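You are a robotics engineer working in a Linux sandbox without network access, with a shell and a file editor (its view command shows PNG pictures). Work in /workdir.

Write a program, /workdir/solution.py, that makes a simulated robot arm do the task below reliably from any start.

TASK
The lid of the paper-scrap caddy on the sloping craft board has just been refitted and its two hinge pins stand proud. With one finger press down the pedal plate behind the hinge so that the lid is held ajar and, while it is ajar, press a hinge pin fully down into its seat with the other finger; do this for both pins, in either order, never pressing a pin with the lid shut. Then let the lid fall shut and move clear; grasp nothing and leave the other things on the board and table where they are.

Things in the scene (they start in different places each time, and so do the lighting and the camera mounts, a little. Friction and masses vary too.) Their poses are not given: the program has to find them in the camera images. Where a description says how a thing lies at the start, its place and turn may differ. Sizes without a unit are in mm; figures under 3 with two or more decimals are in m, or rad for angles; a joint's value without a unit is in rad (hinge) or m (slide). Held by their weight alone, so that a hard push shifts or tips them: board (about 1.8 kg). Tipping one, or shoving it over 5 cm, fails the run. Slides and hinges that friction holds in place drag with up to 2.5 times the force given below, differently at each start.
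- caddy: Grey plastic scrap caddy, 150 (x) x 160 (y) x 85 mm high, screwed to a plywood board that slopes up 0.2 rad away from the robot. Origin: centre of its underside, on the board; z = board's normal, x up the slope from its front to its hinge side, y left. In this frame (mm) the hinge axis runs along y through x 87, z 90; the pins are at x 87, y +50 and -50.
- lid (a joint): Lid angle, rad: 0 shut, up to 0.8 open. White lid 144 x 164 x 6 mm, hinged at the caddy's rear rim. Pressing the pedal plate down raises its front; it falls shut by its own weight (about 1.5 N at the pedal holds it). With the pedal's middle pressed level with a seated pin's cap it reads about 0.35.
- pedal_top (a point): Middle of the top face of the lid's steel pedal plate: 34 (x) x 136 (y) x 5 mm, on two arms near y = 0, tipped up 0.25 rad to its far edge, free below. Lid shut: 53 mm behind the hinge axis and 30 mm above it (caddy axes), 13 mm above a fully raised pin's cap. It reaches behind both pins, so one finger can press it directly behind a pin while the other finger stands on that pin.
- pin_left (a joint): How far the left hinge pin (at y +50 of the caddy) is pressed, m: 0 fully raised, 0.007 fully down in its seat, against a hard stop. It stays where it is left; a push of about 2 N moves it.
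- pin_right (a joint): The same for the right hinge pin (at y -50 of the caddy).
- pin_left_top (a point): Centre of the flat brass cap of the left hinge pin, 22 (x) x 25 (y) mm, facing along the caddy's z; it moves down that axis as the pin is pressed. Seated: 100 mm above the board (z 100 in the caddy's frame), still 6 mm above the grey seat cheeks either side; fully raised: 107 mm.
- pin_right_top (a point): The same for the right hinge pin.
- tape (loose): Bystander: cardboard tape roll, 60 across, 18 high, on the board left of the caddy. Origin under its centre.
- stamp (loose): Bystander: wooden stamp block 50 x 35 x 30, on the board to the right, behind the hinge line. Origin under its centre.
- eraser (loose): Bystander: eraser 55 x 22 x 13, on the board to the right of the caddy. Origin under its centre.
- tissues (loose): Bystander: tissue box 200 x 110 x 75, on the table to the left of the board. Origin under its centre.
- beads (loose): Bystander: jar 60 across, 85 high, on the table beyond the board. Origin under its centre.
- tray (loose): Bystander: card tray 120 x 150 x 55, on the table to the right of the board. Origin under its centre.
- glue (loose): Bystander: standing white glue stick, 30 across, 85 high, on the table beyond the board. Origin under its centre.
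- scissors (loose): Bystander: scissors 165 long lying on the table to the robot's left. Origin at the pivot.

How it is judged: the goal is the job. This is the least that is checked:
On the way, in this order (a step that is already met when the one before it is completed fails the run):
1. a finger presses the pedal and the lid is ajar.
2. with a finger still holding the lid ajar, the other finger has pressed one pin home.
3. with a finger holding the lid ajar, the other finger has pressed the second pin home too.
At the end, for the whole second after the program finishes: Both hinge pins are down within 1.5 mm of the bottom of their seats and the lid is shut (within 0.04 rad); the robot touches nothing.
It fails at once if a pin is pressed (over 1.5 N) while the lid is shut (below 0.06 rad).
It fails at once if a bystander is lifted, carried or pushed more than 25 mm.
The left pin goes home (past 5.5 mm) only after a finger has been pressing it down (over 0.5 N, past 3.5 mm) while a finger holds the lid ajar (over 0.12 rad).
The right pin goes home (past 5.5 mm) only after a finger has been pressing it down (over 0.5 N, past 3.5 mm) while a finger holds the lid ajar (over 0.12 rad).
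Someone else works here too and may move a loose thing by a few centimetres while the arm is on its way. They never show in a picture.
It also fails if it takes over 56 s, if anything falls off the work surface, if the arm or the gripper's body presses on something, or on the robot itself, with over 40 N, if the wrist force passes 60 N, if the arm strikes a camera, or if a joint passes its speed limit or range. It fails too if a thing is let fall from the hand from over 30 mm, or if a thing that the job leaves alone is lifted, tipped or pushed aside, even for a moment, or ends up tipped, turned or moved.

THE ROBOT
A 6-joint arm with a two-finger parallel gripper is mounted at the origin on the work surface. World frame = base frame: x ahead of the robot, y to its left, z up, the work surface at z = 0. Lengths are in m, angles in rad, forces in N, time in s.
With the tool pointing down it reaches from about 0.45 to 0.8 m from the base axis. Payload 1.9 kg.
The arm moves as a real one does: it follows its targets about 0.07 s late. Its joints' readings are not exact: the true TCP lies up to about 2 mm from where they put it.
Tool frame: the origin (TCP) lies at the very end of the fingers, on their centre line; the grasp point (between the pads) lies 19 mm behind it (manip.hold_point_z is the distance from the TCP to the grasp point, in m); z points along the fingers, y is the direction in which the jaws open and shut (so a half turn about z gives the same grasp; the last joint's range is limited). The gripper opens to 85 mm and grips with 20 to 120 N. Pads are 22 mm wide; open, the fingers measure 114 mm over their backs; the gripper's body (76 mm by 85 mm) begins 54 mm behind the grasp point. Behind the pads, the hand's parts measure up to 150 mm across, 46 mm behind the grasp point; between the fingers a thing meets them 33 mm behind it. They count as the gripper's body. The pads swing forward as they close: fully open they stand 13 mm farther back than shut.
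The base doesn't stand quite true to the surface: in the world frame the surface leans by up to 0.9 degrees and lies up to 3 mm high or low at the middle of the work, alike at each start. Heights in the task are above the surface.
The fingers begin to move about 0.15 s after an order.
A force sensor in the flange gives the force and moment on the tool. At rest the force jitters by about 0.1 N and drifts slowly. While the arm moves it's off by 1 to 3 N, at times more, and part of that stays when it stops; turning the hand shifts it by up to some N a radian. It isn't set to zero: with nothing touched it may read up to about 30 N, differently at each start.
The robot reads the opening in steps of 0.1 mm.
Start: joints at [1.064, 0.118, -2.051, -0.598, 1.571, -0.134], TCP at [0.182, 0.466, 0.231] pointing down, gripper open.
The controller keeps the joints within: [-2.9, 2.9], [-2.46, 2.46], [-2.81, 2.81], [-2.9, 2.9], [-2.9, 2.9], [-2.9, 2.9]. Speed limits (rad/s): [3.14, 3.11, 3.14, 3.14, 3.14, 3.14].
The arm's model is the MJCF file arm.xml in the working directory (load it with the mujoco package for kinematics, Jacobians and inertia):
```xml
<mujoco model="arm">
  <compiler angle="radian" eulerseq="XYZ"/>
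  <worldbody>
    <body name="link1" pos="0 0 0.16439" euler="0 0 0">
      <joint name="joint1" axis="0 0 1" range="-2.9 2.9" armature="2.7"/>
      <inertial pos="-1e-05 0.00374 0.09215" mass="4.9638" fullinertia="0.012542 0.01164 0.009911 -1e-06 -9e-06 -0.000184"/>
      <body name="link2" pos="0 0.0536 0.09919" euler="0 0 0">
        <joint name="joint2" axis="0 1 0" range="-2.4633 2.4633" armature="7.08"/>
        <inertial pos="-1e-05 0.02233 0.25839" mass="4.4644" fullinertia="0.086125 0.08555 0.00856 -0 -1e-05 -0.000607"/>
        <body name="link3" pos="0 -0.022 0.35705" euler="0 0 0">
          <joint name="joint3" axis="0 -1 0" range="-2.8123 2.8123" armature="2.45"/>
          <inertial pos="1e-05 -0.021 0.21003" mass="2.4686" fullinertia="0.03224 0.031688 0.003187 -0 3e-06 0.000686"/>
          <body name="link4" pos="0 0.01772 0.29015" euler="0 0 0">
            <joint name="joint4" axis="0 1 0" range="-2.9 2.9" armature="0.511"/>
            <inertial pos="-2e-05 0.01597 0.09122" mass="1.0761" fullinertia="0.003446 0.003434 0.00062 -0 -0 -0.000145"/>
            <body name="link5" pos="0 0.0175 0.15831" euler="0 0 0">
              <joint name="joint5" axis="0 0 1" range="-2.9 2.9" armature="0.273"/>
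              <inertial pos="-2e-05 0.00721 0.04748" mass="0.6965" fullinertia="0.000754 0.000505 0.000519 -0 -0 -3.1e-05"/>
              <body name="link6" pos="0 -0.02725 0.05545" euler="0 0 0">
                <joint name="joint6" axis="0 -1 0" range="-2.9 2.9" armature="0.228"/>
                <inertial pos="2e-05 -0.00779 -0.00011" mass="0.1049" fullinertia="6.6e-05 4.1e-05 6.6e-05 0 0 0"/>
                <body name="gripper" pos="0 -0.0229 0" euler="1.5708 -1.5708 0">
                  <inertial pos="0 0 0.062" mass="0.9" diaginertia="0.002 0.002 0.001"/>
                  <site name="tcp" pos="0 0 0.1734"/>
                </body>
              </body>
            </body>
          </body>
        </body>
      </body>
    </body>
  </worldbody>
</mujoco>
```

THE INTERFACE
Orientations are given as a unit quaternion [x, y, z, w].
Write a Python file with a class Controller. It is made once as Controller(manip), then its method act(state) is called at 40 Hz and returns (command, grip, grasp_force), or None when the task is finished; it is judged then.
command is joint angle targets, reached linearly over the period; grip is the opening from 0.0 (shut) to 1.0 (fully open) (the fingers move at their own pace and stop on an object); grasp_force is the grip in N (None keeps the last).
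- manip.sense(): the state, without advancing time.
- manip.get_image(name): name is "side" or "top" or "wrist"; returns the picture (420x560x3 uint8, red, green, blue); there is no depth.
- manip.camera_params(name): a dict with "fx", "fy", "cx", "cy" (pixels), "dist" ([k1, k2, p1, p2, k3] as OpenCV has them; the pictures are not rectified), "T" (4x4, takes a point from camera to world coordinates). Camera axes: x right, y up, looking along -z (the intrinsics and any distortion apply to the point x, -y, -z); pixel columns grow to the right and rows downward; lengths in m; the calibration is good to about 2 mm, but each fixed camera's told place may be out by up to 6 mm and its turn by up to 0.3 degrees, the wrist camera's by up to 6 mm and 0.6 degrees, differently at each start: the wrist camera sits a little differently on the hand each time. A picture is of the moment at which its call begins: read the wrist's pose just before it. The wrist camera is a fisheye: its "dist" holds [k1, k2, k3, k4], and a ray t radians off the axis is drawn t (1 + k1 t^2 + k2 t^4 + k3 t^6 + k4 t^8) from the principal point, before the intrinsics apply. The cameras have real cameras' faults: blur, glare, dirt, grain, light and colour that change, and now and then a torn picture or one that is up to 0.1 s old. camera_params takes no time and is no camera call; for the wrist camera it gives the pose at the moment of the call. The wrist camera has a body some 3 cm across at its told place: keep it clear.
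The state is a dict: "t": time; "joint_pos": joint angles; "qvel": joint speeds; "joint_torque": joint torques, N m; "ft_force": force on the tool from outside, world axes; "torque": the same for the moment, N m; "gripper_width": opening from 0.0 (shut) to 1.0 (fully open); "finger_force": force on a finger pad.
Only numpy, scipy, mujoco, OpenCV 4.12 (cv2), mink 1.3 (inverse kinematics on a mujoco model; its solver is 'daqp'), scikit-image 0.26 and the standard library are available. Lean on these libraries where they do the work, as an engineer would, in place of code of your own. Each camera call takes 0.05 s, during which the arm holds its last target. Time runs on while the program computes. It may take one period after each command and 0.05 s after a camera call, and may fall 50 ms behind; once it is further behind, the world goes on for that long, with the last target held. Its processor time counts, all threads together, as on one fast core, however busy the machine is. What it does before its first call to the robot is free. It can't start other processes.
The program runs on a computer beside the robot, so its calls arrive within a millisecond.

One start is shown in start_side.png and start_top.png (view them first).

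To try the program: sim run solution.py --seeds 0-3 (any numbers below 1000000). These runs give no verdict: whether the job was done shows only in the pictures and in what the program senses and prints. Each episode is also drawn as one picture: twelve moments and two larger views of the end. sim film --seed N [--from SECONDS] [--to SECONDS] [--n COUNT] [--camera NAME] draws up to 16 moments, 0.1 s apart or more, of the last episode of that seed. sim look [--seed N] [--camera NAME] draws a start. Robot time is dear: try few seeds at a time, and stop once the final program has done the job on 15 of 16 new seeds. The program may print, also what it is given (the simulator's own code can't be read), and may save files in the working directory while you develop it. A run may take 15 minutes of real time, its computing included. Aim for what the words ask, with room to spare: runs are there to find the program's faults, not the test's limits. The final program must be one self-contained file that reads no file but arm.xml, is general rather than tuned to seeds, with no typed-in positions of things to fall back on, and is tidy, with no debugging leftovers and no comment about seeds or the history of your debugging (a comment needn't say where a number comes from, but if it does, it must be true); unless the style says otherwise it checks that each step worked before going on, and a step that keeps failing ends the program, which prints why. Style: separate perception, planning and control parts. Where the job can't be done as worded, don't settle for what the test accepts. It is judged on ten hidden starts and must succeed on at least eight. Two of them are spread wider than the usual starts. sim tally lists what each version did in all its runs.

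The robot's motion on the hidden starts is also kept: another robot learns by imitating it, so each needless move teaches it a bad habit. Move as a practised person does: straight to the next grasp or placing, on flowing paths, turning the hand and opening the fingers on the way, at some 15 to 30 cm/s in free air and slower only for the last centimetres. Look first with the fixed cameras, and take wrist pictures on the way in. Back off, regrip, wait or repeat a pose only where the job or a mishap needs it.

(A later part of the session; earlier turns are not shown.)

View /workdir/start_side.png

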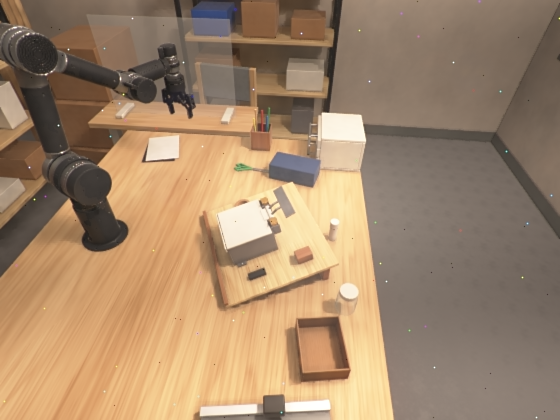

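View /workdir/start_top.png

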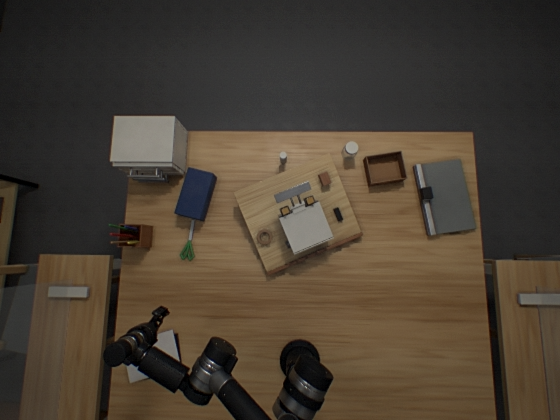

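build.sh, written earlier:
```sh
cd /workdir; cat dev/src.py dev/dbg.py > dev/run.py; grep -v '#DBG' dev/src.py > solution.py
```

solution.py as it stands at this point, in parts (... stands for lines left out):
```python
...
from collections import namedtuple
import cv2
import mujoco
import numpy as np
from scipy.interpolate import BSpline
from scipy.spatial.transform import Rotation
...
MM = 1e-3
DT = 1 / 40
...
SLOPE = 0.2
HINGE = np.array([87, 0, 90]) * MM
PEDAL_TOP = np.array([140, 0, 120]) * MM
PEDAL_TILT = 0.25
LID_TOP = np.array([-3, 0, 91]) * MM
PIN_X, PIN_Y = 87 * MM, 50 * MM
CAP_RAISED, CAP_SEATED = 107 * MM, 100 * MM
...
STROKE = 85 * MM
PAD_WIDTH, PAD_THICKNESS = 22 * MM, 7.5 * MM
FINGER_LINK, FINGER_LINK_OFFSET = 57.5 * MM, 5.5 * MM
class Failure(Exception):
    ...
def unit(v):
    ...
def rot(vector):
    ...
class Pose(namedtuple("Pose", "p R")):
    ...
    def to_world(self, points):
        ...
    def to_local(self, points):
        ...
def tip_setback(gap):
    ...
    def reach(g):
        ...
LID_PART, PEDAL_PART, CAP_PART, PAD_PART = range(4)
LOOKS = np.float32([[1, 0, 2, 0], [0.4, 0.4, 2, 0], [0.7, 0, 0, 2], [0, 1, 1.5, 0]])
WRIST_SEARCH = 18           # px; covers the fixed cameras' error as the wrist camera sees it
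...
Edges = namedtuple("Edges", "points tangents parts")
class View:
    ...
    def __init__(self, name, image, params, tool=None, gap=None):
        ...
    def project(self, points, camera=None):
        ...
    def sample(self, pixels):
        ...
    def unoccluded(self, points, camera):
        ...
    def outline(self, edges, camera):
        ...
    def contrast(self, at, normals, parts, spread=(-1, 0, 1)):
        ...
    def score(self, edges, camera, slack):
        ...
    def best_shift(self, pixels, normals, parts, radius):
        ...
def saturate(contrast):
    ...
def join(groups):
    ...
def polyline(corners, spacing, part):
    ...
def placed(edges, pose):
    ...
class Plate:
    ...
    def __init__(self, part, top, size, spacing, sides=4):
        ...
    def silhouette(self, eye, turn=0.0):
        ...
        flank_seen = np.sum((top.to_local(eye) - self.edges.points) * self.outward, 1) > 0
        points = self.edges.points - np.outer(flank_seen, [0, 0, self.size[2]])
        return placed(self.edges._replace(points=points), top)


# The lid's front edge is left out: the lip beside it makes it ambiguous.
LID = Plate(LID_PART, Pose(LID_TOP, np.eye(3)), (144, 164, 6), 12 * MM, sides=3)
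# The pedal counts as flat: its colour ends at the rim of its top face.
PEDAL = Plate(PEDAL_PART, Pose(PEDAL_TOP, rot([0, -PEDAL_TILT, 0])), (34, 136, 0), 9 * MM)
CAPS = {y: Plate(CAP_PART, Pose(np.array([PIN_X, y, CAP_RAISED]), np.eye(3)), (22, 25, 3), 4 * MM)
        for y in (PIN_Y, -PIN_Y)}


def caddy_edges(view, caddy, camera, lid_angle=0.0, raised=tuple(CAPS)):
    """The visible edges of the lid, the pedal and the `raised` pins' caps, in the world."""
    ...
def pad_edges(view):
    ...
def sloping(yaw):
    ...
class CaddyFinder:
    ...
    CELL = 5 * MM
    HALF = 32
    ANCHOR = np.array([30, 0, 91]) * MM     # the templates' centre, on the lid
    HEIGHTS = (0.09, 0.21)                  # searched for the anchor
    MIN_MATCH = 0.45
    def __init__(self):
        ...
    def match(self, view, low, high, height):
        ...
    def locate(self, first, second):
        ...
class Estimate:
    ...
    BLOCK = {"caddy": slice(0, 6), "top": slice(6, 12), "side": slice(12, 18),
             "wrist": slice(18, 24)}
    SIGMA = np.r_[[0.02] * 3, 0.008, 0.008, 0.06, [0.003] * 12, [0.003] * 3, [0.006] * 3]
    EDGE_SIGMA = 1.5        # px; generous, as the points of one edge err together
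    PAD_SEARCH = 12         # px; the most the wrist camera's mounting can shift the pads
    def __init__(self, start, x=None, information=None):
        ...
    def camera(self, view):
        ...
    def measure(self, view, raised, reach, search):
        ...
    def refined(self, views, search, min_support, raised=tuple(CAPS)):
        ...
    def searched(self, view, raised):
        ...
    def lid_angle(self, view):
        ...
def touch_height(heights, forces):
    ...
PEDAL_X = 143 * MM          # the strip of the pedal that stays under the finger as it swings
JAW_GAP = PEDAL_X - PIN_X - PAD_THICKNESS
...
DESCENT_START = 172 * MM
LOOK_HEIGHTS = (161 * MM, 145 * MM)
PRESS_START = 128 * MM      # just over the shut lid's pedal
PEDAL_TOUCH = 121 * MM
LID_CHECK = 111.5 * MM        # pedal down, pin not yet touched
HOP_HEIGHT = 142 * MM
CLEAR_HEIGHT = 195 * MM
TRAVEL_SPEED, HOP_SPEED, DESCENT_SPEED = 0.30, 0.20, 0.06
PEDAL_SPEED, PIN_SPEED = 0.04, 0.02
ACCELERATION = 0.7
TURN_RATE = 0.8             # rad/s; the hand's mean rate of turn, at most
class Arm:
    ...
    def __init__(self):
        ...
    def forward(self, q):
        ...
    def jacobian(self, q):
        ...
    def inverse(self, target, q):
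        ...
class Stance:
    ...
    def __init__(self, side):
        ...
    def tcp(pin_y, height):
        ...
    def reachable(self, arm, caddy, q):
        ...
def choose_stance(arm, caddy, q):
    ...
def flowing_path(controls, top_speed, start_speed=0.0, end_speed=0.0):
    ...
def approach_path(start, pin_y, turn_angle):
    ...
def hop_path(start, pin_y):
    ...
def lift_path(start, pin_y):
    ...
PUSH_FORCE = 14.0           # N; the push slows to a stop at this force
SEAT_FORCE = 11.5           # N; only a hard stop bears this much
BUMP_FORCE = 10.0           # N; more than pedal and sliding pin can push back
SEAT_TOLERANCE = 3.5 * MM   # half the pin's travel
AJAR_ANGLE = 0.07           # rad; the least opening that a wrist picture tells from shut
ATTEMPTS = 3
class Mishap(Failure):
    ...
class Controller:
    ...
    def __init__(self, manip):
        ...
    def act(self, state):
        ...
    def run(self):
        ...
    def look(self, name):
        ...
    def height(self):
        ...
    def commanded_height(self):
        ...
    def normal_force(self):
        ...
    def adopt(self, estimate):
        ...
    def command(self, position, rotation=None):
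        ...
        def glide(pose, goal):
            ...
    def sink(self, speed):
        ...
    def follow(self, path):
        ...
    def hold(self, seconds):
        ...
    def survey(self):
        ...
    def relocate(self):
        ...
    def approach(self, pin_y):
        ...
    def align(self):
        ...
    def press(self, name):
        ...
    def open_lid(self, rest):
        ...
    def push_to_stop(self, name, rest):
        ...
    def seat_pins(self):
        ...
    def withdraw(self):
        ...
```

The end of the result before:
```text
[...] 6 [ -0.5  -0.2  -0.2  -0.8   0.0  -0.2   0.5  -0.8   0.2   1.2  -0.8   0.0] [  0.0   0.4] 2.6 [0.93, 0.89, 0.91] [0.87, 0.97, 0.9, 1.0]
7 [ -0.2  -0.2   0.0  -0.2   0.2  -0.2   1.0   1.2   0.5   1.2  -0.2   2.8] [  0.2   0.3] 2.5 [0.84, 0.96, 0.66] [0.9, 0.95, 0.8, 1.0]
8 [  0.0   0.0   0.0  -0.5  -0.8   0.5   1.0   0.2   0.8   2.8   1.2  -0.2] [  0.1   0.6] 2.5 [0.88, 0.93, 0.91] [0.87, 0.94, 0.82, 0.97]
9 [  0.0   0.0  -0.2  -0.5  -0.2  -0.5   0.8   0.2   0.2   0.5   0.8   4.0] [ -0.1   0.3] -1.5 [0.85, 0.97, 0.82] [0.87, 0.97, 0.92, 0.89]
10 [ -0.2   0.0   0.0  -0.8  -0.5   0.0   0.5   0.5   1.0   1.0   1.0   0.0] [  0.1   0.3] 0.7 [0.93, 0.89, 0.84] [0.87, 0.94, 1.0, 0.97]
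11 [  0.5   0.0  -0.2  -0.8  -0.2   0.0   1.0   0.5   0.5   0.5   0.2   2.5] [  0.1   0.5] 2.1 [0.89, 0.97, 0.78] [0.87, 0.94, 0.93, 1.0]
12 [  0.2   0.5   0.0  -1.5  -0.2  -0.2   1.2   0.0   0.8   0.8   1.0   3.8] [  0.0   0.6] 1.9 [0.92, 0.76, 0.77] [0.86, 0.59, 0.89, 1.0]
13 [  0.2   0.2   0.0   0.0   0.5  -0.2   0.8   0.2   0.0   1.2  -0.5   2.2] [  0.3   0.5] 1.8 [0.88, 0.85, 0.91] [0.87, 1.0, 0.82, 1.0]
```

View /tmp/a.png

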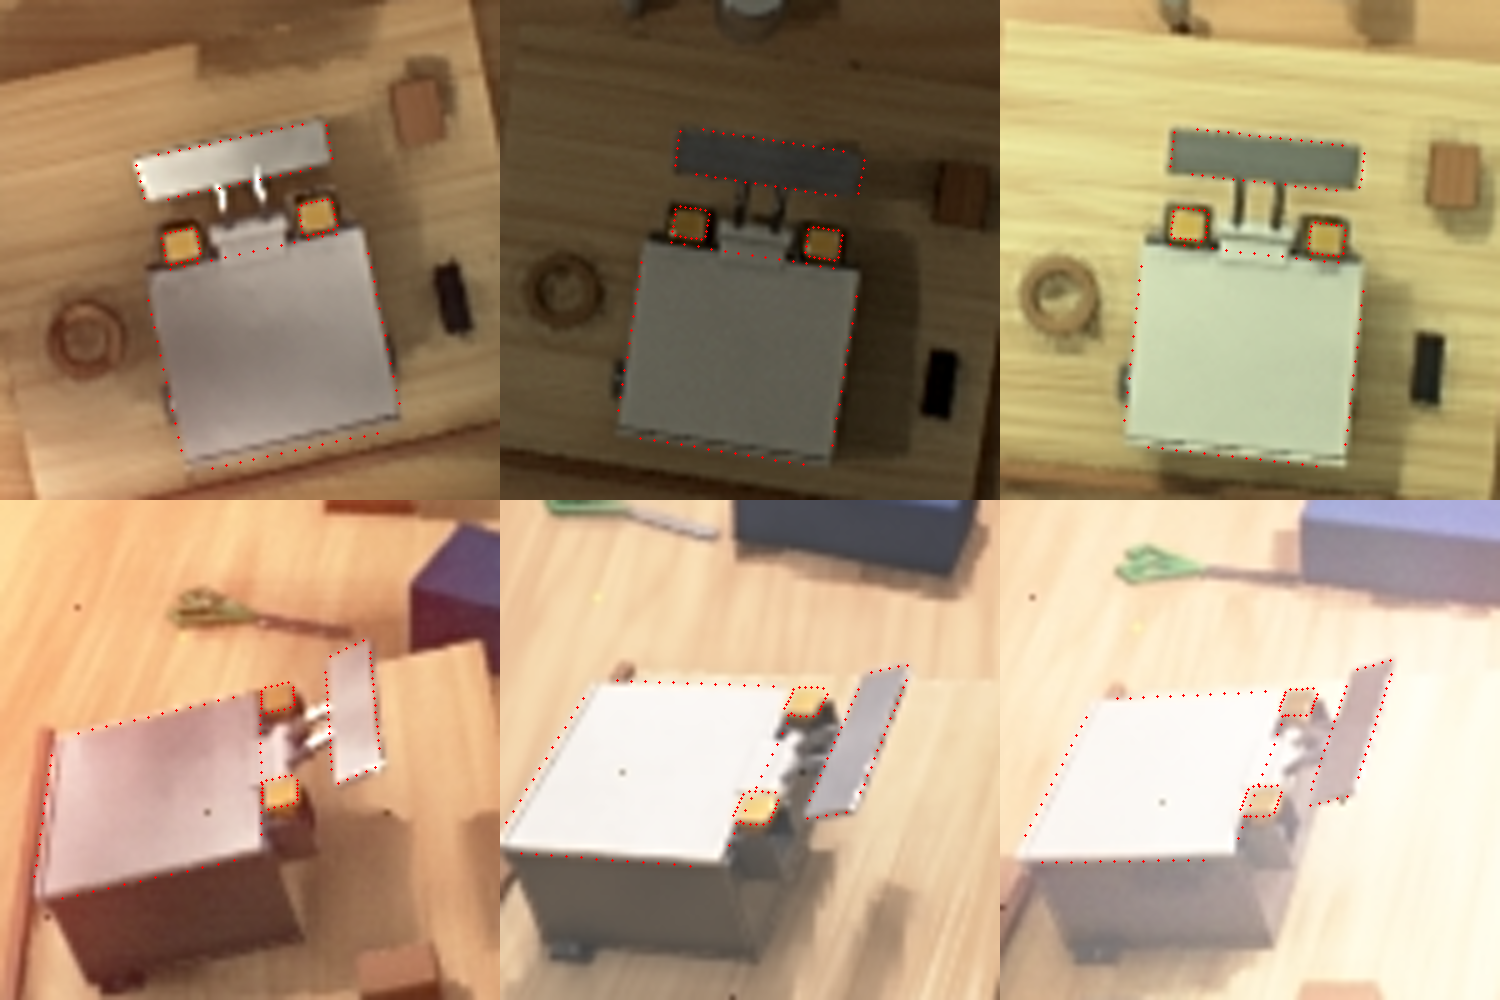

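```bash
cd /workdir; sed -i 's/# The pedal counts as flat: its colour ends at the rim of its top face./# The pedal counts as flat and a little small: its colour ends just inside its top face'"'"'s rim./; s/(34, 136, 0)/(33, 135, 0)/' dev/src.py; sh dev/build.sh; python dev/t11.py | cut -c75-; cat solution.py
```

```bash
cd /workdir; sim run dev/run.py --seeds 200-207
```

```text
] [ -0.2   0.3] -0.2 [0.93, 0.95, 0.82] [0.87, 0.97, 0.84, 1.0]
] [  0.0   0.4] 1.9 [0.91, 0.91, 0.8] [0.87, 0.94, 1.0, 1.0]
] [  0.3   0.6] -1.3 [0.87, 0.99, 0.72] [0.87, 0.97, 0.93, 1.0]
] [ -0.0   0.4] -0.5 [0.94, 1.0, 0.9] [0.87, 0.97, 0.97, 1.0]
] [  0.3   0.5] 2.9 [0.93, 0.88, 0.68] [0.87, 0.97, 0.84, 1.0]
] [  0.4   0.3] -0.2 [0.9, 0.94, 0.67] [0.87, 0.97, 0.95, 0.94]
] [ -0.0   0.3] 1.8 [0.92, 0.85, 0.93] [0.87, 0.97, 0.92, 1.0]
] [  0.1   0.2] 1.8 [0.85, 0.93, 0.65] [0.9, 0.95, 0.84, 1.0]
] [  0.0   0.5] 1.8 [0.87, 0.93, 0.93] [0.87, 0.94, 0.84, 0.97]
] [ -0.1   0.2] -2.1 [0.85, 0.96, 0.83] [0.87, 0.97, 0.97, 0.89]
0] [  0.1   0.1] -0.1 [0.92, 0.9, 0.84] [0.87, 0.94, 1.0, 1.0]
8] [  0.0   0.4] 1.4 [0.89, 0.97, 0.76] [0.87, 0.94, 0.93, 1.0]
0] [  0.0   0.5] 1.1 [0.91, 0.81, 0.76] [0.86, 0.91, 0.73, 1.0]
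0] [  0.2   0.4] 1.6 [0.87, 0.74, 0.91] [0.87, 0.95, 0.82, 0.97]
"""Seat the caddy's two hinge pins while the other finger holds the lid ajar.

The hand stands square to the board with its jaws opening up the slope, one
fingertip over a pin and the other over the pedal. The pedal stands higher than
the pin, so one straight push first lifts the lid and then seats the pin.
"""
from collections import namedtuple

import cv2
import mujoco
import numpy as np
from scipy.interpolate import BSpline
from scipy.spatial.transform import Rotation

cv2.setNumThreads(1)

MM = 1e-3
DT = 1 / 40

# Caddy geometry, in the caddy's frame.
SLOPE = 0.2
HINGE = np.array([87, 0, 90]) * MM
PEDAL_TOP = np.array([140, 0, 120]) * MM
PEDAL_TILT = 0.25
LID_TOP = np.array([-6.25, 0, 91]) * MM     # centre of the lid with its front lip
PIN_X, PIN_Y = 87 * MM, 50 * MM
CAP_RAISED, CAP_SEATED = 107 * MM, 100 * MM

# Gripper geometry.
STROKE = 85 * MM
PAD_WIDTH, PAD_THICKNESS = 22 * MM, 7.5 * MM
FINGER_LINK, FINGER_LINK_OFFSET = 57.5 * MM, 5.5 * MM


class Failure(Exception):
    """A step of the job did not work; the message says why."""


def unit(v):
    return v / np.linalg.norm(v, axis=-1, keepdims=True)


def rot(vector):
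    return cv2.Rodrigues(np.asarray(vector, float))[0]


class Pose(namedtuple("Pose", "p R")):
    """Position and rotation matrix of a frame in the world."""

    def to_world(self, points):
        return np.asarray(points) @ self.R.T + self.p

    def to_local(self, points):
        return (points - self.p) @ self.R


def tip_setback(gap):
    """How far behind the TCP the fingertips stand at a given jaw gap."""
    def reach(g):
        return np.sqrt(FINGER_LINK ** 2 - (g / 2 - FINGER_LINK_OFFSET) ** 2)
    return reach(0.0) - reach(gap)


# ---------------------------------------------------------------- perception

# How each part stands out from what lies behind it: weights for being
# brighter, darker, bluer and yellower.
LID_PART, PEDAL_PART, CAP_PART, PAD_PART = range(4)
LOOKS = np.float32([[1, 0, 2, 0], [0.4, 0.4, 2, 0], [0.7, 0, 0, 2], [0, 1, 1.5, 0]])

WRIST_SEARCH = 18           # px; covers the fixed cameras' error as the wrist camera sees it

# Points on outlines. The tangents run anticlockwise round the part, as the camera sees it.
Edges = namedtuple("Edges", "points tangents parts")


class View:
    """One picture with its calibration and, for the wrist, the hand's state."""

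    def __init__(self, name, image, params, tool=None, gap=None):
        self.name, self.params = name, params
        self.tool, self.gap = tool, gap
        self.camera = Pose(params["T"][:3, 3], params["T"][:3, :3])
        light = cv2.log(cv2.GaussianBlur(image, (0, 0), 0.7).astype(np.float32) + 15)
        red, green, blue = cv2.split(light)
        self.features = cv2.merge([(red + green + blue) / 3, blue - red])

    def project(self, points, camera=None):
        """World points to pixels."""
        x, y, z = np.moveaxis((camera or self.camera).to_local(points) * [1, -1, -1], -1, 0)
        c, k = self.params, self.params["dist"]
        if self.name == "wrist":
            r = np.hypot(x, y) + 1e-12
            t = np.arctan2(r, z)
            scale = t * np.polyval([*k[3::-1], 1], t * t) / r
            u, v = x * scale, y * scale
        else:
            x, y = x / z, y / z
            r2 = x * x + y * y
            scale = np.polyval([k[4], k[1], k[0], 1], r2)
            u = x * scale + 2 * k[2] * x * y + k[3] * (r2 + 2 * x * x)
            v = y * scale + 2 * k[3] * x * y + k[2] * (r2 + 2 * y * y)
        return np.stack([c["fx"] * u + c["cx"], c["fy"] * v + c["cy"]], -1)

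    def sample(self, pixels):
        """Log brightness and blueness at a 2-D array of pixels."""
        return cv2.remap(self.features, pixels.astype(np.float32), None, cv2.INTER_LINEAR,
                         borderMode=cv2.BORDER_REPLICATE)

    def unoccluded(self, points, camera):
        """Which points the hand leaves in sight: it hides all from the pads' near side on."""
        if self.tool is None:
            return np.ones(len(points), bool)
        eye, local = self.tool.to_local(camera.p), self.tool.to_local(points)
        share = (-tip_setback(self.gap) - eye[2]) / (local[:, 2] - eye[2])
        return eye[0] + share * (local[:, 0] - eye[0]) > PAD_WIDTH / 2 + 2 * MM

    def outline(self, edges, camera):
        """The edges' pixels and their inward normals in the picture."""
        pixels, ahead = self.project(
            np.stack([edges.points, edges.points + MM * edges.tangents]), camera)
        return pixels, unit(ahead - pixels)[:, ::-1] * [1, -1]

    def contrast(self, at, normals, parts, spread=(-1, 0, 1)):
        """How much the picture looks like each edge at each of its candidate pixels `at`."""
        along = normals[:, ::-1] * [-1, 1]
        step = sum(self.sample(at + (s * along + 0.8 * normals)[:, None])
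                   - self.sample(at + (s * along - 0.8 * normals)[:, None])
                   for s in spread) / len(spread)
        looks = LOOKS[parts][:, None]
        weighted = step * np.where(step > 0, looks[..., ::2], looks[..., 1::2])
        return np.hypot(weighted[..., 0], weighted[..., 1])

    def score(self, edges, camera, slack):
        """How well the edges lie within `slack` pixels of the picture's, from 0 to 1."""
        if not len(edges.points):
            return 0.0
        pixels, normals = self.outline(edges, camera)
        at = pixels[:, None] + np.linspace(-slack, slack, 3)[:, None] * normals[:, None]
        return float(saturate(self.contrast(at, normals, edges.parts).max(1)).mean())

    def best_shift(self, pixels, normals, parts, radius):
        """The pixel shift that lays a whole outline best on the picture's edges."""
        offsets = np.arange(-radius, radius + 0.1)
        shifts = np.stack(np.meshgrid(offsets, offsets), -1).reshape(-1, 2)
        contrast = self.contrast(pixels[:, None] + shifts, normals, parts, spread=(0,))
        return shifts[saturate(contrast).mean(0).argmax()]


def saturate(contrast):
    return contrast / (contrast + 0.15)


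def join(groups):
    return Edges(*(np.concatenate(field) for field in zip(*groups)))


def polyline(corners, spacing, part):
    """Edge points along each side of a polyline, short of its corners."""
    sides = []
    for a, b in zip(corners, corners[1:]):
        count = max(5, int(np.linalg.norm(b - a) / spacing))
        sides.append((a + np.linspace(0.12, 0.88, count)[:, None] * (b - a),
                      np.tile(unit(b - a), (count, 1)), np.full(count, part)))
    return join(sides)


def placed(edges, pose):
    return Edges(pose.to_world(edges.points), edges.tangents @ pose.R.T, edges.parts)


class Plate:
    """A rectangular plate given by the pose of its top face and its size in mm."""

    def __init__(self, part, top, size, spacing):
        self.top, self.size = top, np.array(size) * MM
        self.corners = self.size * [[-.5, -.5, 0], [.5, -.5, 0], [.5, .5, 0], [-.5, .5, 0]]
        self.edges = polyline(self.corners[[0, 1, 2, 3, 0]], spacing, part)
        self.outward = np.cross(self.edges.tangents, [0, 0, 1])

    def silhouette(self, eye, turn=0.0):
        """The edges seen from `eye`, with the plate turned about the hinge."""
        hinge = rot([0, turn, 0])
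        top = Pose(HINGE + hinge @ (self.top.p - HINGE), hinge @ self.top.R)
        flank_seen = np.sum((top.to_local(eye) - self.edges.points) * self.outward, 1) > 0
        points = self.edges.points - np.outer(flank_seen, [0, 0, self.size[2]])
        return placed(self.edges._replace(points=points), top)


LID = Plate(LID_PART, Pose(LID_TOP, np.eye(3)), (150.5, 164, 6), 12 * MM)
# The pedal counts as flat and a little small: its colour ends just inside its top face's rim.
PEDAL = Plate(PEDAL_PART, Pose(PEDAL_TOP, rot([0, -PEDAL_TILT, 0])), (33, 135, 0), 9 * MM)
CAPS = {y: Plate(CAP_PART, Pose(np.array([PIN_X, y, CAP_RAISED]), np.eye(3)), (22, 25, 3), 4 * MM)
        for y in (PIN_Y, -PIN_Y)}


def caddy_edges(view, caddy, camera, lid_angle=0.0, raised=tuple(CAPS)):
    """The visible edges of the lid, the pedal and the `raised` pins' caps, in the world."""
    eye = caddy.to_local(camera.p)
    edges = placed(join([LID.silhouette(eye, lid_angle), PEDAL.silhouette(eye, lid_angle)]
                        + [CAPS[y].silhouette(eye) for y in raised]), caddy)
    seen = view.unoccluded(edges.points, camera)
    return Edges(*(field[seen] for field in edges))


def pad_edges(view):
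    """The silhouettes of the pads' ends in a wrist picture, in the world."""
    eye = view.tool.to_local(view.camera.p)
    x, z = PAD_WIDTH / 2, -tip_setback(view.gap)
    pads = []
    for side in (-1, 1):
        inner, outer = side * view.gap / 2, side * (view.gap / 2 + PAD_THICKNESS)
        face_seen = side * eye[1] < 0
        corners = np.array([[x, outer, z - 10 * MM], [x, outer, z], [x, inner, z],
                            [-x, inner, z] if face_seen else [x, inner, z - 25 * MM]])
        pads.append(polyline(corners[::side], 3 * MM, PAD_PART))
    return placed(join(pads), view.tool)


def sloping(yaw):
    return rot([0, 0, yaw]) @ rot([0, -SLOPE, 0])


class CaddyFinder:
    """Finds the caddy anywhere in reach by matching its pale lid and pedal against the wood."""

    CELL = 5 * MM
    HALF = 32
    ANCHOR = np.array([30, 0, 91]) * MM     # the templates' centre, on the lid
    HEIGHTS = (0.09, 0.21)                  # searched for the anchor
    MIN_MATCH = 0.45

    def __init__(self):
        self.templates = []
        for yaw in np.radians(np.arange(-80, 81, 5)):
            template = np.zeros((2 * self.HALF + 1,) * 2 + (2,), np.float32)
            for plate, look in ((LID, (1, 1)), (PEDAL, (0.5, 1))):
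                corners = (plate.top.to_world(plate.corners) - self.ANCHOR) @ sloping(yaw).T
                cells = corners[:, :2] / self.CELL + self.HALF
                cv2.fillConvexPoly(template, np.round(cells * 16).astype(np.int32), look, shift=4)
            self.templates.append((yaw, template))

    def match(self, view, low, high, height):
        """The best pose within an x-y box on a level plane, or None if none is good."""
        xs, ys = (np.arange(a, b, self.CELL) for a, b in zip(low, high))
        plane = np.dstack([*np.meshgrid(xs, ys), np.full((len(ys), len(xs)), height)])
        picture = view.sample(view.project(plane)) * np.float32([0.5, 1])
        found = []
        for yaw, template in self.templates:
            _, score, _, (i, j) = cv2.minMaxLoc(
                cv2.matchTemplate(picture, template, cv2.TM_CCOEFF_NORMED))
            found.append((score, yaw, plane[j + self.HALF, i + self.HALF]))
        score, yaw, anchor = max(found, key=lambda f: f[0])
        if score < self.MIN_MATCH:
            return None
        return Pose(anchor - sloping(yaw) @ self.ANCHOR, sloping(yaw))

    def locate(self, first, second):
        """Bearing from the first view, then the height on that ray that suits both views."""
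        caddy = self.match(first, (0.15, -0.55), (1.0, 0.55), np.mean(self.HEIGHTS))
        if caddy is None:
            return None
        anchor = caddy.to_world(self.ANCHOR)
        ray = anchor - first.camera.p
        poses = [Pose(caddy.p + ray / ray[2] * (z - anchor[2]), caddy.R)
                 for z in np.arange(*self.HEIGHTS, 4 * MM)]
        return max(poses, key=lambda pose: sum(
            v.score(caddy_edges(v, pose, v.camera), v.camera, 1.5) for v in (first, second)))


class Estimate:
    """Gaussian belief of the caddy's pose and the cameras' mounting errors, fitted to edges.

    The wrist camera also sees the pads, which ties its mounting to the fingertips.
    """

    # Each block of the state is a shift and a rotation vector.
    BLOCK = {"caddy": slice(0, 6), "top": slice(6, 12), "side": slice(12, 18),
             "wrist": slice(18, 24)}
    SIGMA = np.r_[[0.02] * 3, 0.008, 0.008, 0.06, [0.003] * 12, [0.003] * 3, [0.006] * 3]
    EDGE_SIGMA = 1.5        # px; generous, as the points of one edge err together
    REACHES = (9, 7, 5, 4, 3, 2.5)  # px; how far each round of the fit looks for edges
    PAD_SEARCH = 12         # px; the most the wrist camera's mounting can shift the pads

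    def __init__(self, start, x=None, information=None):
        self.start = start
        self.x = np.zeros(24) if x is None else x
        self.information = np.diag(self.SIGMA ** -2) if information is None else information
        self.caddy = Pose(start.p + self.x[:3], rot(self.x[3:6]) @ start.R)

    def camera(self, view):
        error = self.x[self.BLOCK[view.name]]
        return Pose(view.camera.to_world(error[:3]), view.camera.R @ rot(error[3:]))

    def measure(self, view, raised, reach, search):
        """Distances from the model's edges to the picture's, their Jacobian and their parts.

        Each outline is first shifted as a whole by up to `search` pixels; then each
        point looks `reach` pixels along its normal.
        """
        camera = self.camera(view)
        edges = caddy_edges(view, self.caddy, camera, raised=raised)
        if view.tool is not None:
            edges = join([edges, pad_edges(view)])
        points, on_caddy = edges.points, edges.parts != PAD_PART
        pixels, normals = view.outline(edges, camera)
        shift = np.zeros_like(pixels)
        for group, radius in ((on_caddy, search), (~on_caddy, min(search, self.PAD_SEARCH))):
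            if radius and group.any():
                shift[group] = view.best_shift(pixels[group], normals[group], edges.parts[group], radius)

        offsets = np.arange(-reach, reach + 0.1, 0.5)
        at = (pixels + shift)[:, None] + offsets[:, None] * normals[:, None]
        strength = view.contrast(at, normals, edges.parts)
        inner = strength[:, 1:-1]
        peaks = inner * ((inner >= strength[:, :-2]) & (inner > strength[:, 2:]) & (inner > 0.05))
        merit = np.sqrt(peaks) * np.exp(-0.5 * (offsets[1:-1] / reach) ** 2)
        distance = np.where(merit.any(1), offsets[1:-1][merit.argmax(1)], np.inf)
        distance += np.sum(shift * normals, 1)

        moved = view.project(points + 1e-4 * np.eye(3)[:, None], camera)
< truncated lines 336-419 >
... of the arm."""

    def __init__(self):
        self.model = mujoco.MjModel.from_xml_path("arm.xml")
        self.data = mujoco.MjData(self.model)
        self.tcp = self.model.site("tcp").id
        self.low, self.high = self.model.jnt_range.T + [[0.04], [-0.04]]

    def forward(self, q):
        self.data.qpos[:] = q
        mujoco.mj_kinematics(self.model, self.data)
        return Pose(self.data.site_xpos[self.tcp].copy(),
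                    self.data.site_xmat[self.tcp].reshape(3, 3).copy())

    def jacobian(self, q):
        self.forward(q)
        mujoco.mj_comPos(self.model, self.data)
        jacobian = np.zeros((6, self.model.nv))
        mujoco.mj_jacSite(self.model, self.data, jacobian[:3], jacobian[3:], self.tcp)
        return jacobian

    def inverse(self, target, q):
        """Joint angles near q for a tool pose, or None if it is out of reach."""
        for _ in range(60):
            pose = self.forward(q)
            error = np.r_[target.p - pose.p, Rotation.from_matrix(target.R @ pose.R.T).as_rotvec()]
            if np.abs(error).max() < 1e-6:
                return q if np.all((self.low < q) & (q < self.high)) else None
            step = np.linalg.lstsq(self.jacobian(q), error, rcond=1e-4)[0]
            q = q + step * min(1.0, 0.2 / np.abs(step).max())
        return None


class Stance:
    """Which way round the hand stands: `side` is +1 with the camera to the caddy's left.

    The pin farther from the camera comes first, as from there the camera sees the whole hinge.
    """

    def __init__(self, side):
        self.side = side
        self.R = np.array([[0, side, 0], [side, 0, 0], [0, 0, -1.0]])
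        self.pins = [("right", -PIN_Y), ("left", PIN_Y)][::side]

    @staticmethod
    def tcp(pin_y, height):
        """The TCP, in the caddy's frame, with the fingertips at `height` over pin and pedal."""
        return np.array([(PIN_X + PEDAL_X) / 2, pin_y, height - tip_setback(JAW_GAP)])

    def reachable(self, arm, caddy, q):
        """Whether the arm reaches both pins, with room for the estimate to turn a little."""
        bearing = np.arctan2(caddy.p[1], caddy.p[0])
        seed = np.r_[bearing, q[1:5], -self.side * np.pi / 2]
        return all(arm.inverse(Pose(caddy.to_world(self.tcp(y, height)),
                                    caddy.R @ rot([0, 0, turn]) @ self.R), seed) is not None
                   for _, y in self.pins
                   for height, turn in ((CLEAR_HEIGHT, 0), (CAP_SEATED, -0.1), (CAP_SEATED, 0.1)))


def choose_stance(arm, caddy, q):
    """The reachable stance that is the smaller turn of the hand from where it is."""
    hand = arm.forward(q).R
    for stance in sorted((Stance(1), Stance(-1)), key=lambda s: -np.trace(hand.T @ caddy.R @ s.R)):
        if stance.reachable(arm, caddy, q):
            return stance
    raise Failure("the caddy's hinge is out of the arm's reach")


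def flowing_path(controls, top_speed, start_speed=0.0, end_speed=0.0):
    """Points one period apart along a spline, and the share of its length covered at each.

    The speed is limited by the acceleration along the path and in its bends.
    """
    degree = min(3, len(controls) - 1)
    knots = np.r_[[0] * degree, np.linspace(0, 1, len(controls) - degree + 1), [1] * degree]
    points = BSpline(knots, np.array(controls), degree)(np.linspace(0, 1, 300))
    steps = np.diff(points, axis=0)
    ds = np.linalg.norm(steps, axis=1) + 1e-9
    bend = np.linalg.norm(np.diff(steps / ds[:, None], axis=0), axis=1) / ds[1:] + 1e-6
    v2 = np.r_[start_speed ** 2, np.minimum(top_speed ** 2, ACCELERATION / bend), end_speed ** 2]
    s = np.r_[0, np.cumsum(ds)]
    ramp = 2 * ACCELERATION * s
    speed = np.sqrt(np.minimum(np.minimum.accumulate(v2 - ramp) + ramp,
                               np.minimum.accumulate((v2 + ramp)[::-1])[::-1] - ramp).clip(0))
    time = np.r_[0, np.cumsum(2 * ds / (speed[:-1] + speed[1:] + 1e-9))]
    ticks = np.linspace(0, time[-1], int(np.ceil(time[-1] / DT)) + 1)[1:]
    return (np.column_stack([np.interp(ticks, time, axis) for axis in points.T]),
            np.interp(ticks, time, s / s[-1]))


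def approach_path(start, pin_y, turn_angle):
    """From anywhere, over the caddy, and into a descent along the board's normal."""
    goal = Stance.tcp(pin_y, DESCENT_START)
    above = Stance.tcp(pin_y, DESCENT_START + 35 * MM)
    midway = (start + above) / 2
    midway[2] = max(midway[2], above[2])
    speed = TURN_RATE * np.linalg.norm(goal - start) / max(turn_angle, 1e-3)
    return flowing_path([start, midway, (midway + 2 * above) / 3, above, goal],
                        np.clip(speed, DESCENT_SPEED, TRAVEL_SPEED), end_speed=DESCENT_SPEED)


def hop_path(start, pin_y):
    """Straight up off one pin, across the hinge, and down towards the other."""
    controls = [start] + [Stance.tcp(y, h) for y, h in (
        (start[1], PRESS_START - 6 * MM), (start[1], HOP_HEIGHT), ((start[1] + pin_y) / 2, HOP_HEIGHT),
        (pin_y, HOP_HEIGHT + 4 * MM), (pin_y, PRESS_START + 4 * MM))]
    return flowing_path(controls, HOP_SPEED, end_speed=DESCENT_SPEED)


def lift_path(start, pin_y):
    """Straight up off the caddy, ending clear above a pin."""
    return flowing_path([start, Stance.tcp(start[1], HOP_HEIGHT + 30 * MM),
                         Stance.tcp(start[1], CLEAR_HEIGHT), Stance.tcp(pin_y, CLEAR_HEIGHT)], HOP_SPEED)


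# ------------------------------------------------------------------- control

PUSH_FORCE = 14.0           # N; the push slows to a stop at this force
SEAT_FORCE = 11.5           # N; only a hard stop bears this much
BUMP_FORCE = 10.0           # N; more than pedal and sliding pin can push back
SEAT_TOLERANCE = 3.5 * MM   # half the pin's travel
AJAR_ANGLE = 0.07           # rad; the least opening that a wrist picture tells from shut
ATTEMPTS = 3


class Mishap(Failure):
    """A failed step that is worth another try."""


class Controller:
    """Runs the job as a generator that yields one command per period.

    The hand is commanded in the caddy's frame, and that frame glides to each new
    estimate, so corrections blend into the motion.
    """

    def __init__(self, manip):
        self.manip = manip
        self.arm = Arm()
        self.finder = CaddyFinder()
        self.job = self.run()
        self.state = self.q = self.estimate = self.stance = None
        self.raised = list(CAPS)
        self.frame = self.lead_frame = self.hand = None

    def act(self, state):
        self.state = state
        return next(self.job, None)

    def run(self):
        self.q = np.array(self.state["joint_pos"])
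        try:
            self.survey()
            yield from self.seat_pins()
            yield from self.withdraw()
            print("Both pins are seated and the lid is shut.")
        except Failure as failure:
            print(f"Stopped: {failure}.")

    # Sensing.

    def look(self, name):
        state, params = self.manip.sense(), self.manip.camera_params(name)
        image = self.manip.get_image(name)
        if name != "wrist":
            return View(name, image, params)
        return View(name, image, params, self.arm.forward(state["joint_pos"]),
                    state["gripper_width"] * STROKE)

    def height(self):
        """Measured height of the fingertips above the board."""
        tcp = self.arm.forward(self.state["joint_pos"]).p
        return self.estimate.caddy.to_local(tcp)[2] + tip_setback(JAW_GAP)

    def commanded_height(self):
        return self.hand.p[2] + tip_setback(JAW_GAP)

    def normal_force(self):
        return float(self.frame.R[:, 2] @ self.state["ft_force"])

    # Motion.

    def adopt(self, estimate):
        """Switch to a fresh estimate without moving the hand."""
        self.estimate = estimate
        self.frame = self.lead_frame = caddy = estimate.caddy
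        tool = self.arm.forward(self.q)
        self.hand = Pose(caddy.to_local(tool.p), caddy.R.T @ tool.R)

    def command(self, position, rotation=None):
        """One period's command for a hand pose in the caddy's frame."""
        def glide(pose, goal):
            turn = Rotation.from_matrix(goal.R @ pose.R.T).as_rotvec()
            return Pose(pose.p + 0.3 * (goal.p - pose.p), rot(0.3 * turn) @ pose.R)
        self.lead_frame = glide(self.lead_frame, self.estimate.caddy)
        self.frame = glide(self.frame, self.lead_frame)
        self.hand = Pose(position, self.hand.R if rotation is None else rotation)
        q = self.arm.inverse(Pose(self.frame.to_world(position), self.frame.R @ self.hand.R), self.q)
        if q is None:
            raise Failure("the path leaves the arm's reach")
        self.q = q
        return q, JAW_GAP / STROKE, None

    def sink(self, speed):
        return self.command(self.hand.p - [0, 0, speed * DT])

    def follow(self, path):
        for point in path[0]:
            yield self.command(point)

    def hold(self, seconds):
        for _ in range(round(seconds / DT)):
            yield self.command(self.hand.p)

    # Steps of the job.

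    def survey(self):
        """Find the caddy with the fixed cameras and choose the hand's stance."""
        for _ in range(ATTEMPTS):
            views = self.look("top"), self.look("side")
            for order in (views, views[::-1]):
                caddy = self.finder.locate(*order)
                estimate = caddy and Estimate(caddy).refined(views, search=0, min_support=0.45)
                if estimate:
                    self.adopt(estimate)
                    self.stance = choose_stance(self.arm, estimate.caddy, self.q)
                    return
        raise Failure("the fixed cameras do not show the caddy")

    def relocate(self):
        """After a mishap: rise to where the whole hinge shows and find the caddy afresh."""
        yield from self.follow(lift_path(self.hand.p, self.stance.pins[0][1]))
        for _ in range(ATTEMPTS):
            yield from self.hold(0.25)
            estimate = self.estimate.searched(self.look("wrist"), self.raised)
            if estimate:
                self.adopt(estimate)
                return
        raise Failure("the wrist camera cannot find the caddy")

    def approach(self, pin_y):
        """Fly to above a pin, turning the hand on the way."""
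        start = self.hand
        turn = Rotation.from_matrix(self.stance.R @ start.R.T).as_rotvec()
        for point, share in zip(*approach_path(start.p, pin_y, np.linalg.norm(turn))):
            u = min(1.0, share / 0.95)
            yield self.command(point, rot(turn * u * u * (3 - 2 * u)) @ start.R)

    def align(self):
        """Refine the caddy's pose with wrist pictures taken during the descent.

        A picture that is older than its pose shows the caddy too low, so the highest fit wins.
        """
        prior, fits = self.estimate, []
        for height in LOOK_HEIGHTS:
            while self.commanded_height() > height:
                yield self.sink(DESCENT_SPEED)
            fit = prior.refined([self.look("wrist")], WRIST_SEARCH, min_support=0.5, raised=self.raised)
            if fit:
                fits.append(fit)
                self.estimate = max(fits, key=lambda f: prior.caddy.to_local(f.caddy.to_world(HINGE))[2])
        if not fits:
            raise Mishap("the wrist camera does not see the hinge where it should be")

    def press(self, name):
        """Push the pedal down, check that the lid is ajar, and push on until the pin is home."""
        free = []
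        while self.height() > PRESS_START:
            free.append(self.normal_force())
            if free[-1] - free[0] > BUMP_FORCE:
                raise Mishap("the hand met something above the pedal")
            yield self.sink(DESCENT_SPEED if self.commanded_height() > PRESS_START else PEDAL_SPEED)
        rest = np.median(free[-6:] + [self.normal_force()])
        touch = yield from self.open_lid(rest)
        yield from self.push_to_stop(name, rest)

        # The stop must lie where the seat does, by sight or as measured down from the pedal.
        errors = [self.height() - CAP_SEATED]
        if touch is not None:
            errors.append(errors[0] - (touch - PEDAL_TOUCH))
        if min(np.abs(errors)) > SEAT_TOLERANCE:
            raise Mishap(f"the {name} pin stopped {errors[0] / MM:+.1f} mm from its seat")

    def open_lid(self, rest):
        """Press the pedal until the lid is seen ajar; return the height at which it was felt."""
        heights, forces = [], []
        while self.height() > LID_CHECK:
            heights.append(self.height())
            forces.append(self.normal_force() - rest)
            if forces[-1] > BUMP_FORCE:
                raise Mishap("the hand met something harder than the pedal")
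            yield self.sink(PEDAL_SPEED if self.commanded_height() > LID_CHECK else PIN_SPEED)
        if not any(self.estimate.lid_angle(self.look("wrist")) > AJAR_ANGLE for _ in range(ATTEMPTS)):
            raise Mishap("the lid did not open")
        return touch_height(heights, forces)

    def push_to_stop(self, name, rest):
        """Sink, ever slower as the force grows, until a hard stop bears the push."""
        borne, deadline = 0, self.state["t"] + 4.0
        while borne < 4:
            if self.commanded_height() < CAP_SEATED - 10 * MM or self.state["t"] > deadline:
                raise Mishap(f"the finger found no stop at the {name} pin")
            force = self.normal_force() - rest
            borne = borne + 1 if force > SEAT_FORCE else 0
            yield self.sink(PIN_SPEED * np.clip(1 - force / PUSH_FORCE, -1, 1))

    def seat_pins(self):
        """Seat both pins; after a mishap, look again and come down on the same pin anew."""
        aligned = False
        for name, pin_y in self.stance.pins:
            for attempt in range(1, ATTEMPTS + 1):
                try:
                    if aligned:
                        yield from self.follow(hop_path(self.hand.p, pin_y))
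                    else:
                        yield from self.approach(pin_y)
                        yield from self.align()
                        aligned = True
                    yield from self.press(name)
                    self.raised.remove(pin_y)
                    break
                except Mishap as mishap:
                    if attempt == ATTEMPTS:
                        yield from self.follow(lift_path(self.hand.p, pin_y))
                        raise
                    print(f"Trying again: {mishap}.")
                    aligned = False
                    yield from self.relocate()

    def withdraw(self):
        """Lift clear, which lets the lid down, and check that it is shut."""
        yield from self.follow(lift_path(self.hand.p, self.hand.p[1]))
        for _ in range(ATTEMPTS):
            yield from self.hold(0.15)
            if self.estimate.lid_angle(self.look("wrist")) < AJAR_ANGLE:
                return
        raise Failure("the lid does not look shut")
```

```text
seed 200: ran (10.05 s, 0.07 s of it while the program computed)
  peaks (forces smoothed over 0.04 s; joint_speed as a share of its limit): {'wrist_N': 16.35, 'joint_speed': 0.32}
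  printed:
    [[0.9, 1.0, 0.8] z161.4] survey 0.0 hinge [564.1 -21.7 161.4] yaw 3.6 mount [0. 0. 0.] sup 0.8
    [[0.88, 0.95, 0.95, 1.0] z154.0] wrist 3.05 hinge [562.7 -17.7 154. ] yaw 4.1 mount [1.3 0.6 0.9] sup 0.88
    [[0.87, 0.71, 0.95, 0.91] z154.8] wrist 3.38 hinge [563.  -18.4 154.8] yaw 4.1 mount [1.4 0.1 1.1] sup 0.71
    lid 0.16; seat right [0.7 0. ] 5.125
    lid 0.2; seat left [0.2 0.7] 7.775
    lid 0.02; Both pins are seated and the lid is shut.
seed 201: ran (9.63 s, 0.08 s of it while the program computed)
  peaks (forces smoothed over 0.04 s; joint_speed as a share of its limit): {'wrist_N': 17.11, 'joint_speed': 0.32}
  printed:
    [[0.95, 1.0, 0.85] z158.5] survey 0.0 hinge [547.   65.7 158.5] yaw 3.0 mount [0. 0. 0.] sup 0.85
    [[0.87, 0.97, 0.93, 1.0] z154.8] wrist 2.81 hinge [543.7  65.1 154.8] yaw 3.1 mount [1.1 2.2 1.7] sup 0.87
    [[0.87, 0.97, 0.84, 1.0] z153.8] wrist 3.13 hinge [543.7  65.1 154.8] yaw 3.1 mount [1.1 2.2 1.7] sup 0.87
    lid 0.16; seat right [0.6 0.8] 4.8583
    lid 0.2; seat left [ 0.1 -0.1] 7.3583
    lid 0.02; Both pins are seated and the lid is shut.
seed 202: ran (10.26 s, 0.08 s of it while the program computed)
  peaks (forces smoothed over 0.04 s; joint_speed as a share of its limit): {'wrist_N': 17.93, 'joint_speed': 0.25}
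  printed:
    [[0.87, 0.94, 0.89] z162.0] survey 0.0 hinge [ 510.8 -121.4  162. ] yaw -26.6 mount [0. 0. 0.] sup 0.87
    [[0.87, 0.97, 0.89, 0.97] z156.2] wrist 3.21 hinge [ 508.  -121.   156.2] yaw -26.2 mount [2.4 5.2 2.6] sup 0.87
    [[0.87, 0.97, 0.86, 0.94] z156.5] wrist 3.53 hinge [ 508.  -121.2  156.5] yaw -26.2 mount [2.4 5.2 2.8] sup 0.86
    lid 0.16; seat right [ 0.5 -0.2] 5.2333
    lid 0.18; seat left [-0.2 -0.3] 7.9833
    lid 0.02; Both pins are seated and the lid is shut.
seed 203: ran (9.81 s, 0.08 s of it while the program computed)
  peaks (forces smoothed over 0.04 s; joint_speed as a share of its limit): {'wrist_N': 17.37, 'joint_speed': 0.25}
  printed:
    [[0.94, 0.81, 0.91] z157.0] survey 0.0 hinge [ 508.9 -145.5  157. ] yaw -42.8 mount [0. 0. 0.] sup 0.81
    [[0.87, 0.94, 0.95, 1.0] z154.3] wrist 3.23 hinge [ 509.  -147.1  154.3] yaw -42.7 mount [-0.6  1.9  4.8] sup 0.87
    [[0.87, 0.94, 0.86, 0.97] z154.9] wrist 3.56 hinge [ 508.8 -147.6  154.9] yaw -42.7 mount [-0.7  2.3  3.9] sup 0.86
    lid 0.18; seat right [ 2.3 -0.1] 5.1583
    lid 0.22; seat left [ 1.1 -0.1] 7.5333
    lid 0.0; Both pins are seated and the lid is shut.
seed 204: ran (9.91 s, 0.08 s of it while the program computed)
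  peaks (forces smoothed over 0.04 s; joint_speed as a share of its limit): {'wrist_N': 17.19, 'joint_speed': 0.32}
  printed:
    [[0.94, 0.99, 0.78] z160.1] survey 0.0 hinge [560.3  21.7 160.1] yaw 4.8 mount [0. 0. 0.] sup 0.78
    [[0.9, 0.97, 0.7, 1.0] z152.9] wrist 2.96 hinge [556.3  26.  152.9] yaw 5.2 mount [1.2 2.4 0.1] sup 0.7
    [[0.87, 0.97, 0.81, 0.91] z154.7] wrist 3.28 hinge [555.7  25.1 154.7] yaw 5.3 mount [1.6 1.5 0.6] sup 0.81
    lid 0.16; seat right [ 0.6 -0. ] 4.9333
    lid 0.2; seat left [0.3 0.1] 7.6333
    lid 0.02; Both pins are seated and the lid is shut.
seed 205: ran (9.86 s, 0.08 s of it while the program computed)
  peaks (forces smoothed over 0.04 s; joint_speed as a share of its limit): {'wrist_N': 17.14, 'joint_speed': 0.32}
  printed:
    [[0.91, 0.94, 0.81] z156.2] survey 0.0 hinge [580.9  31.7 156.2] yaw 5.4 mount [0. 0. 0.] sup 0.81
    [[0.87, 0.97, 0.5, 1.0] z154.9] wrist 2.96 hinge [578.4  32.  154.9] yaw 5.5 mount [ 2.9 -1.3 -3.8] sup 0.5
    [[0.87, 0.97, 0.59, 1.0] z156.0] wrist 3.28 hinge [578.  32. 156.] yaw 5.6 mount [ 3.  -1.2 -3.1] sup 0.59
    lid 0.12; seat right [-1.   0.1] 4.9833
    lid 0.14; seat left [-1.5  0.8] 7.5833
    lid 0.02; Both pins are seated and the lid is shut.
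seed 206: ran (9.85 s, 0.07 s of it while the program computed)
  peaks (forces smoothed over 0.04 s; joint_speed as a share of its limit): {'wrist_N': 16.82, 'joint_speed': 0.34}
  printed:
    [[0.94, 1.0, 0.86] z156.8] survey 0.0 hinge [550.6 -65.3 156.8] yaw 6.8 mount [0. 0. 0.] sup 0.86
    [[0.87, 1.0, 0.95, 1.0] z155.2] wrist 3.15 hinge [547.9 -65.1 155.2] yaw 7.2 mount [ 0.7 -0.5  0.7] sup 0.87
    [[0.89, 1.0, 0.95, 0.91] z155.6] wrist 3.48 hinge [547.9 -65.2 155.6] yaw 7.3 mount [ 0.7 -0.5  0.7] sup 0.89
    lid 0.16; seat right [0.3 0.5] 5.075
    lid 0.2; seat left [-0.2  0.3] 7.575
    lid 0.02; Both pins are seated and the lid is shut.
seed 207: ran (10.47 s, 0.07 s of it while the program computed)
  peaks (forces smoothed over 0.04 s; joint_speed as a share of its limit): {'wrist_N': 17.96, 'joint_speed': 0.25}
  printed:
    [[0.9, 0.86, 0.84] z158.8] survey 0.0 hinge [607.4 -44.  158.8] yaw -10.4 mount [0. 0. 0.] sup 0.84
    [[0.87, 0.97, 0.61, 0.97] z155.9] wrist 3.17 hinge [609.5 -41.9 155.9] yaw -10.4 mount [ 2.8 -1.9 -1.3] sup 0.61
    [[0.87, 0.97, 0.78, 0.83] z156.6] wrist 3.5 hinge [609.2 -42.4 156.6] yaw -10.5 mount [ 2.9 -2.1 -1.2] sup 0.78
    lid 0.14; seat right [-1.4  0.5] 5.325
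    lid 0.16; seat left [-2.   0.4] 8.175
    lid 0.02; Both pins are seated and the lid is shut.
seed 200 drawn, picture: /workdir/pics/film_35_200.png
seed 201 drawn, picture: /workdir/pics/film_35_201.png
seed 202 drawn, picture: /workdir/pics/film_35_202.png
seed 203 drawn, picture: /workdir/pics/film_35_203.png
seed 204 drawn, picture: /workdir/pics/film_35_204.png
seed 205 drawn, picture: /workdir/pics/film_35_205.png
seed 206 drawn, picture: /workdir/pics/film_35_206.png
seed 207 drawn, picture: /workdir/pics/film_35_207.png
8 run
```

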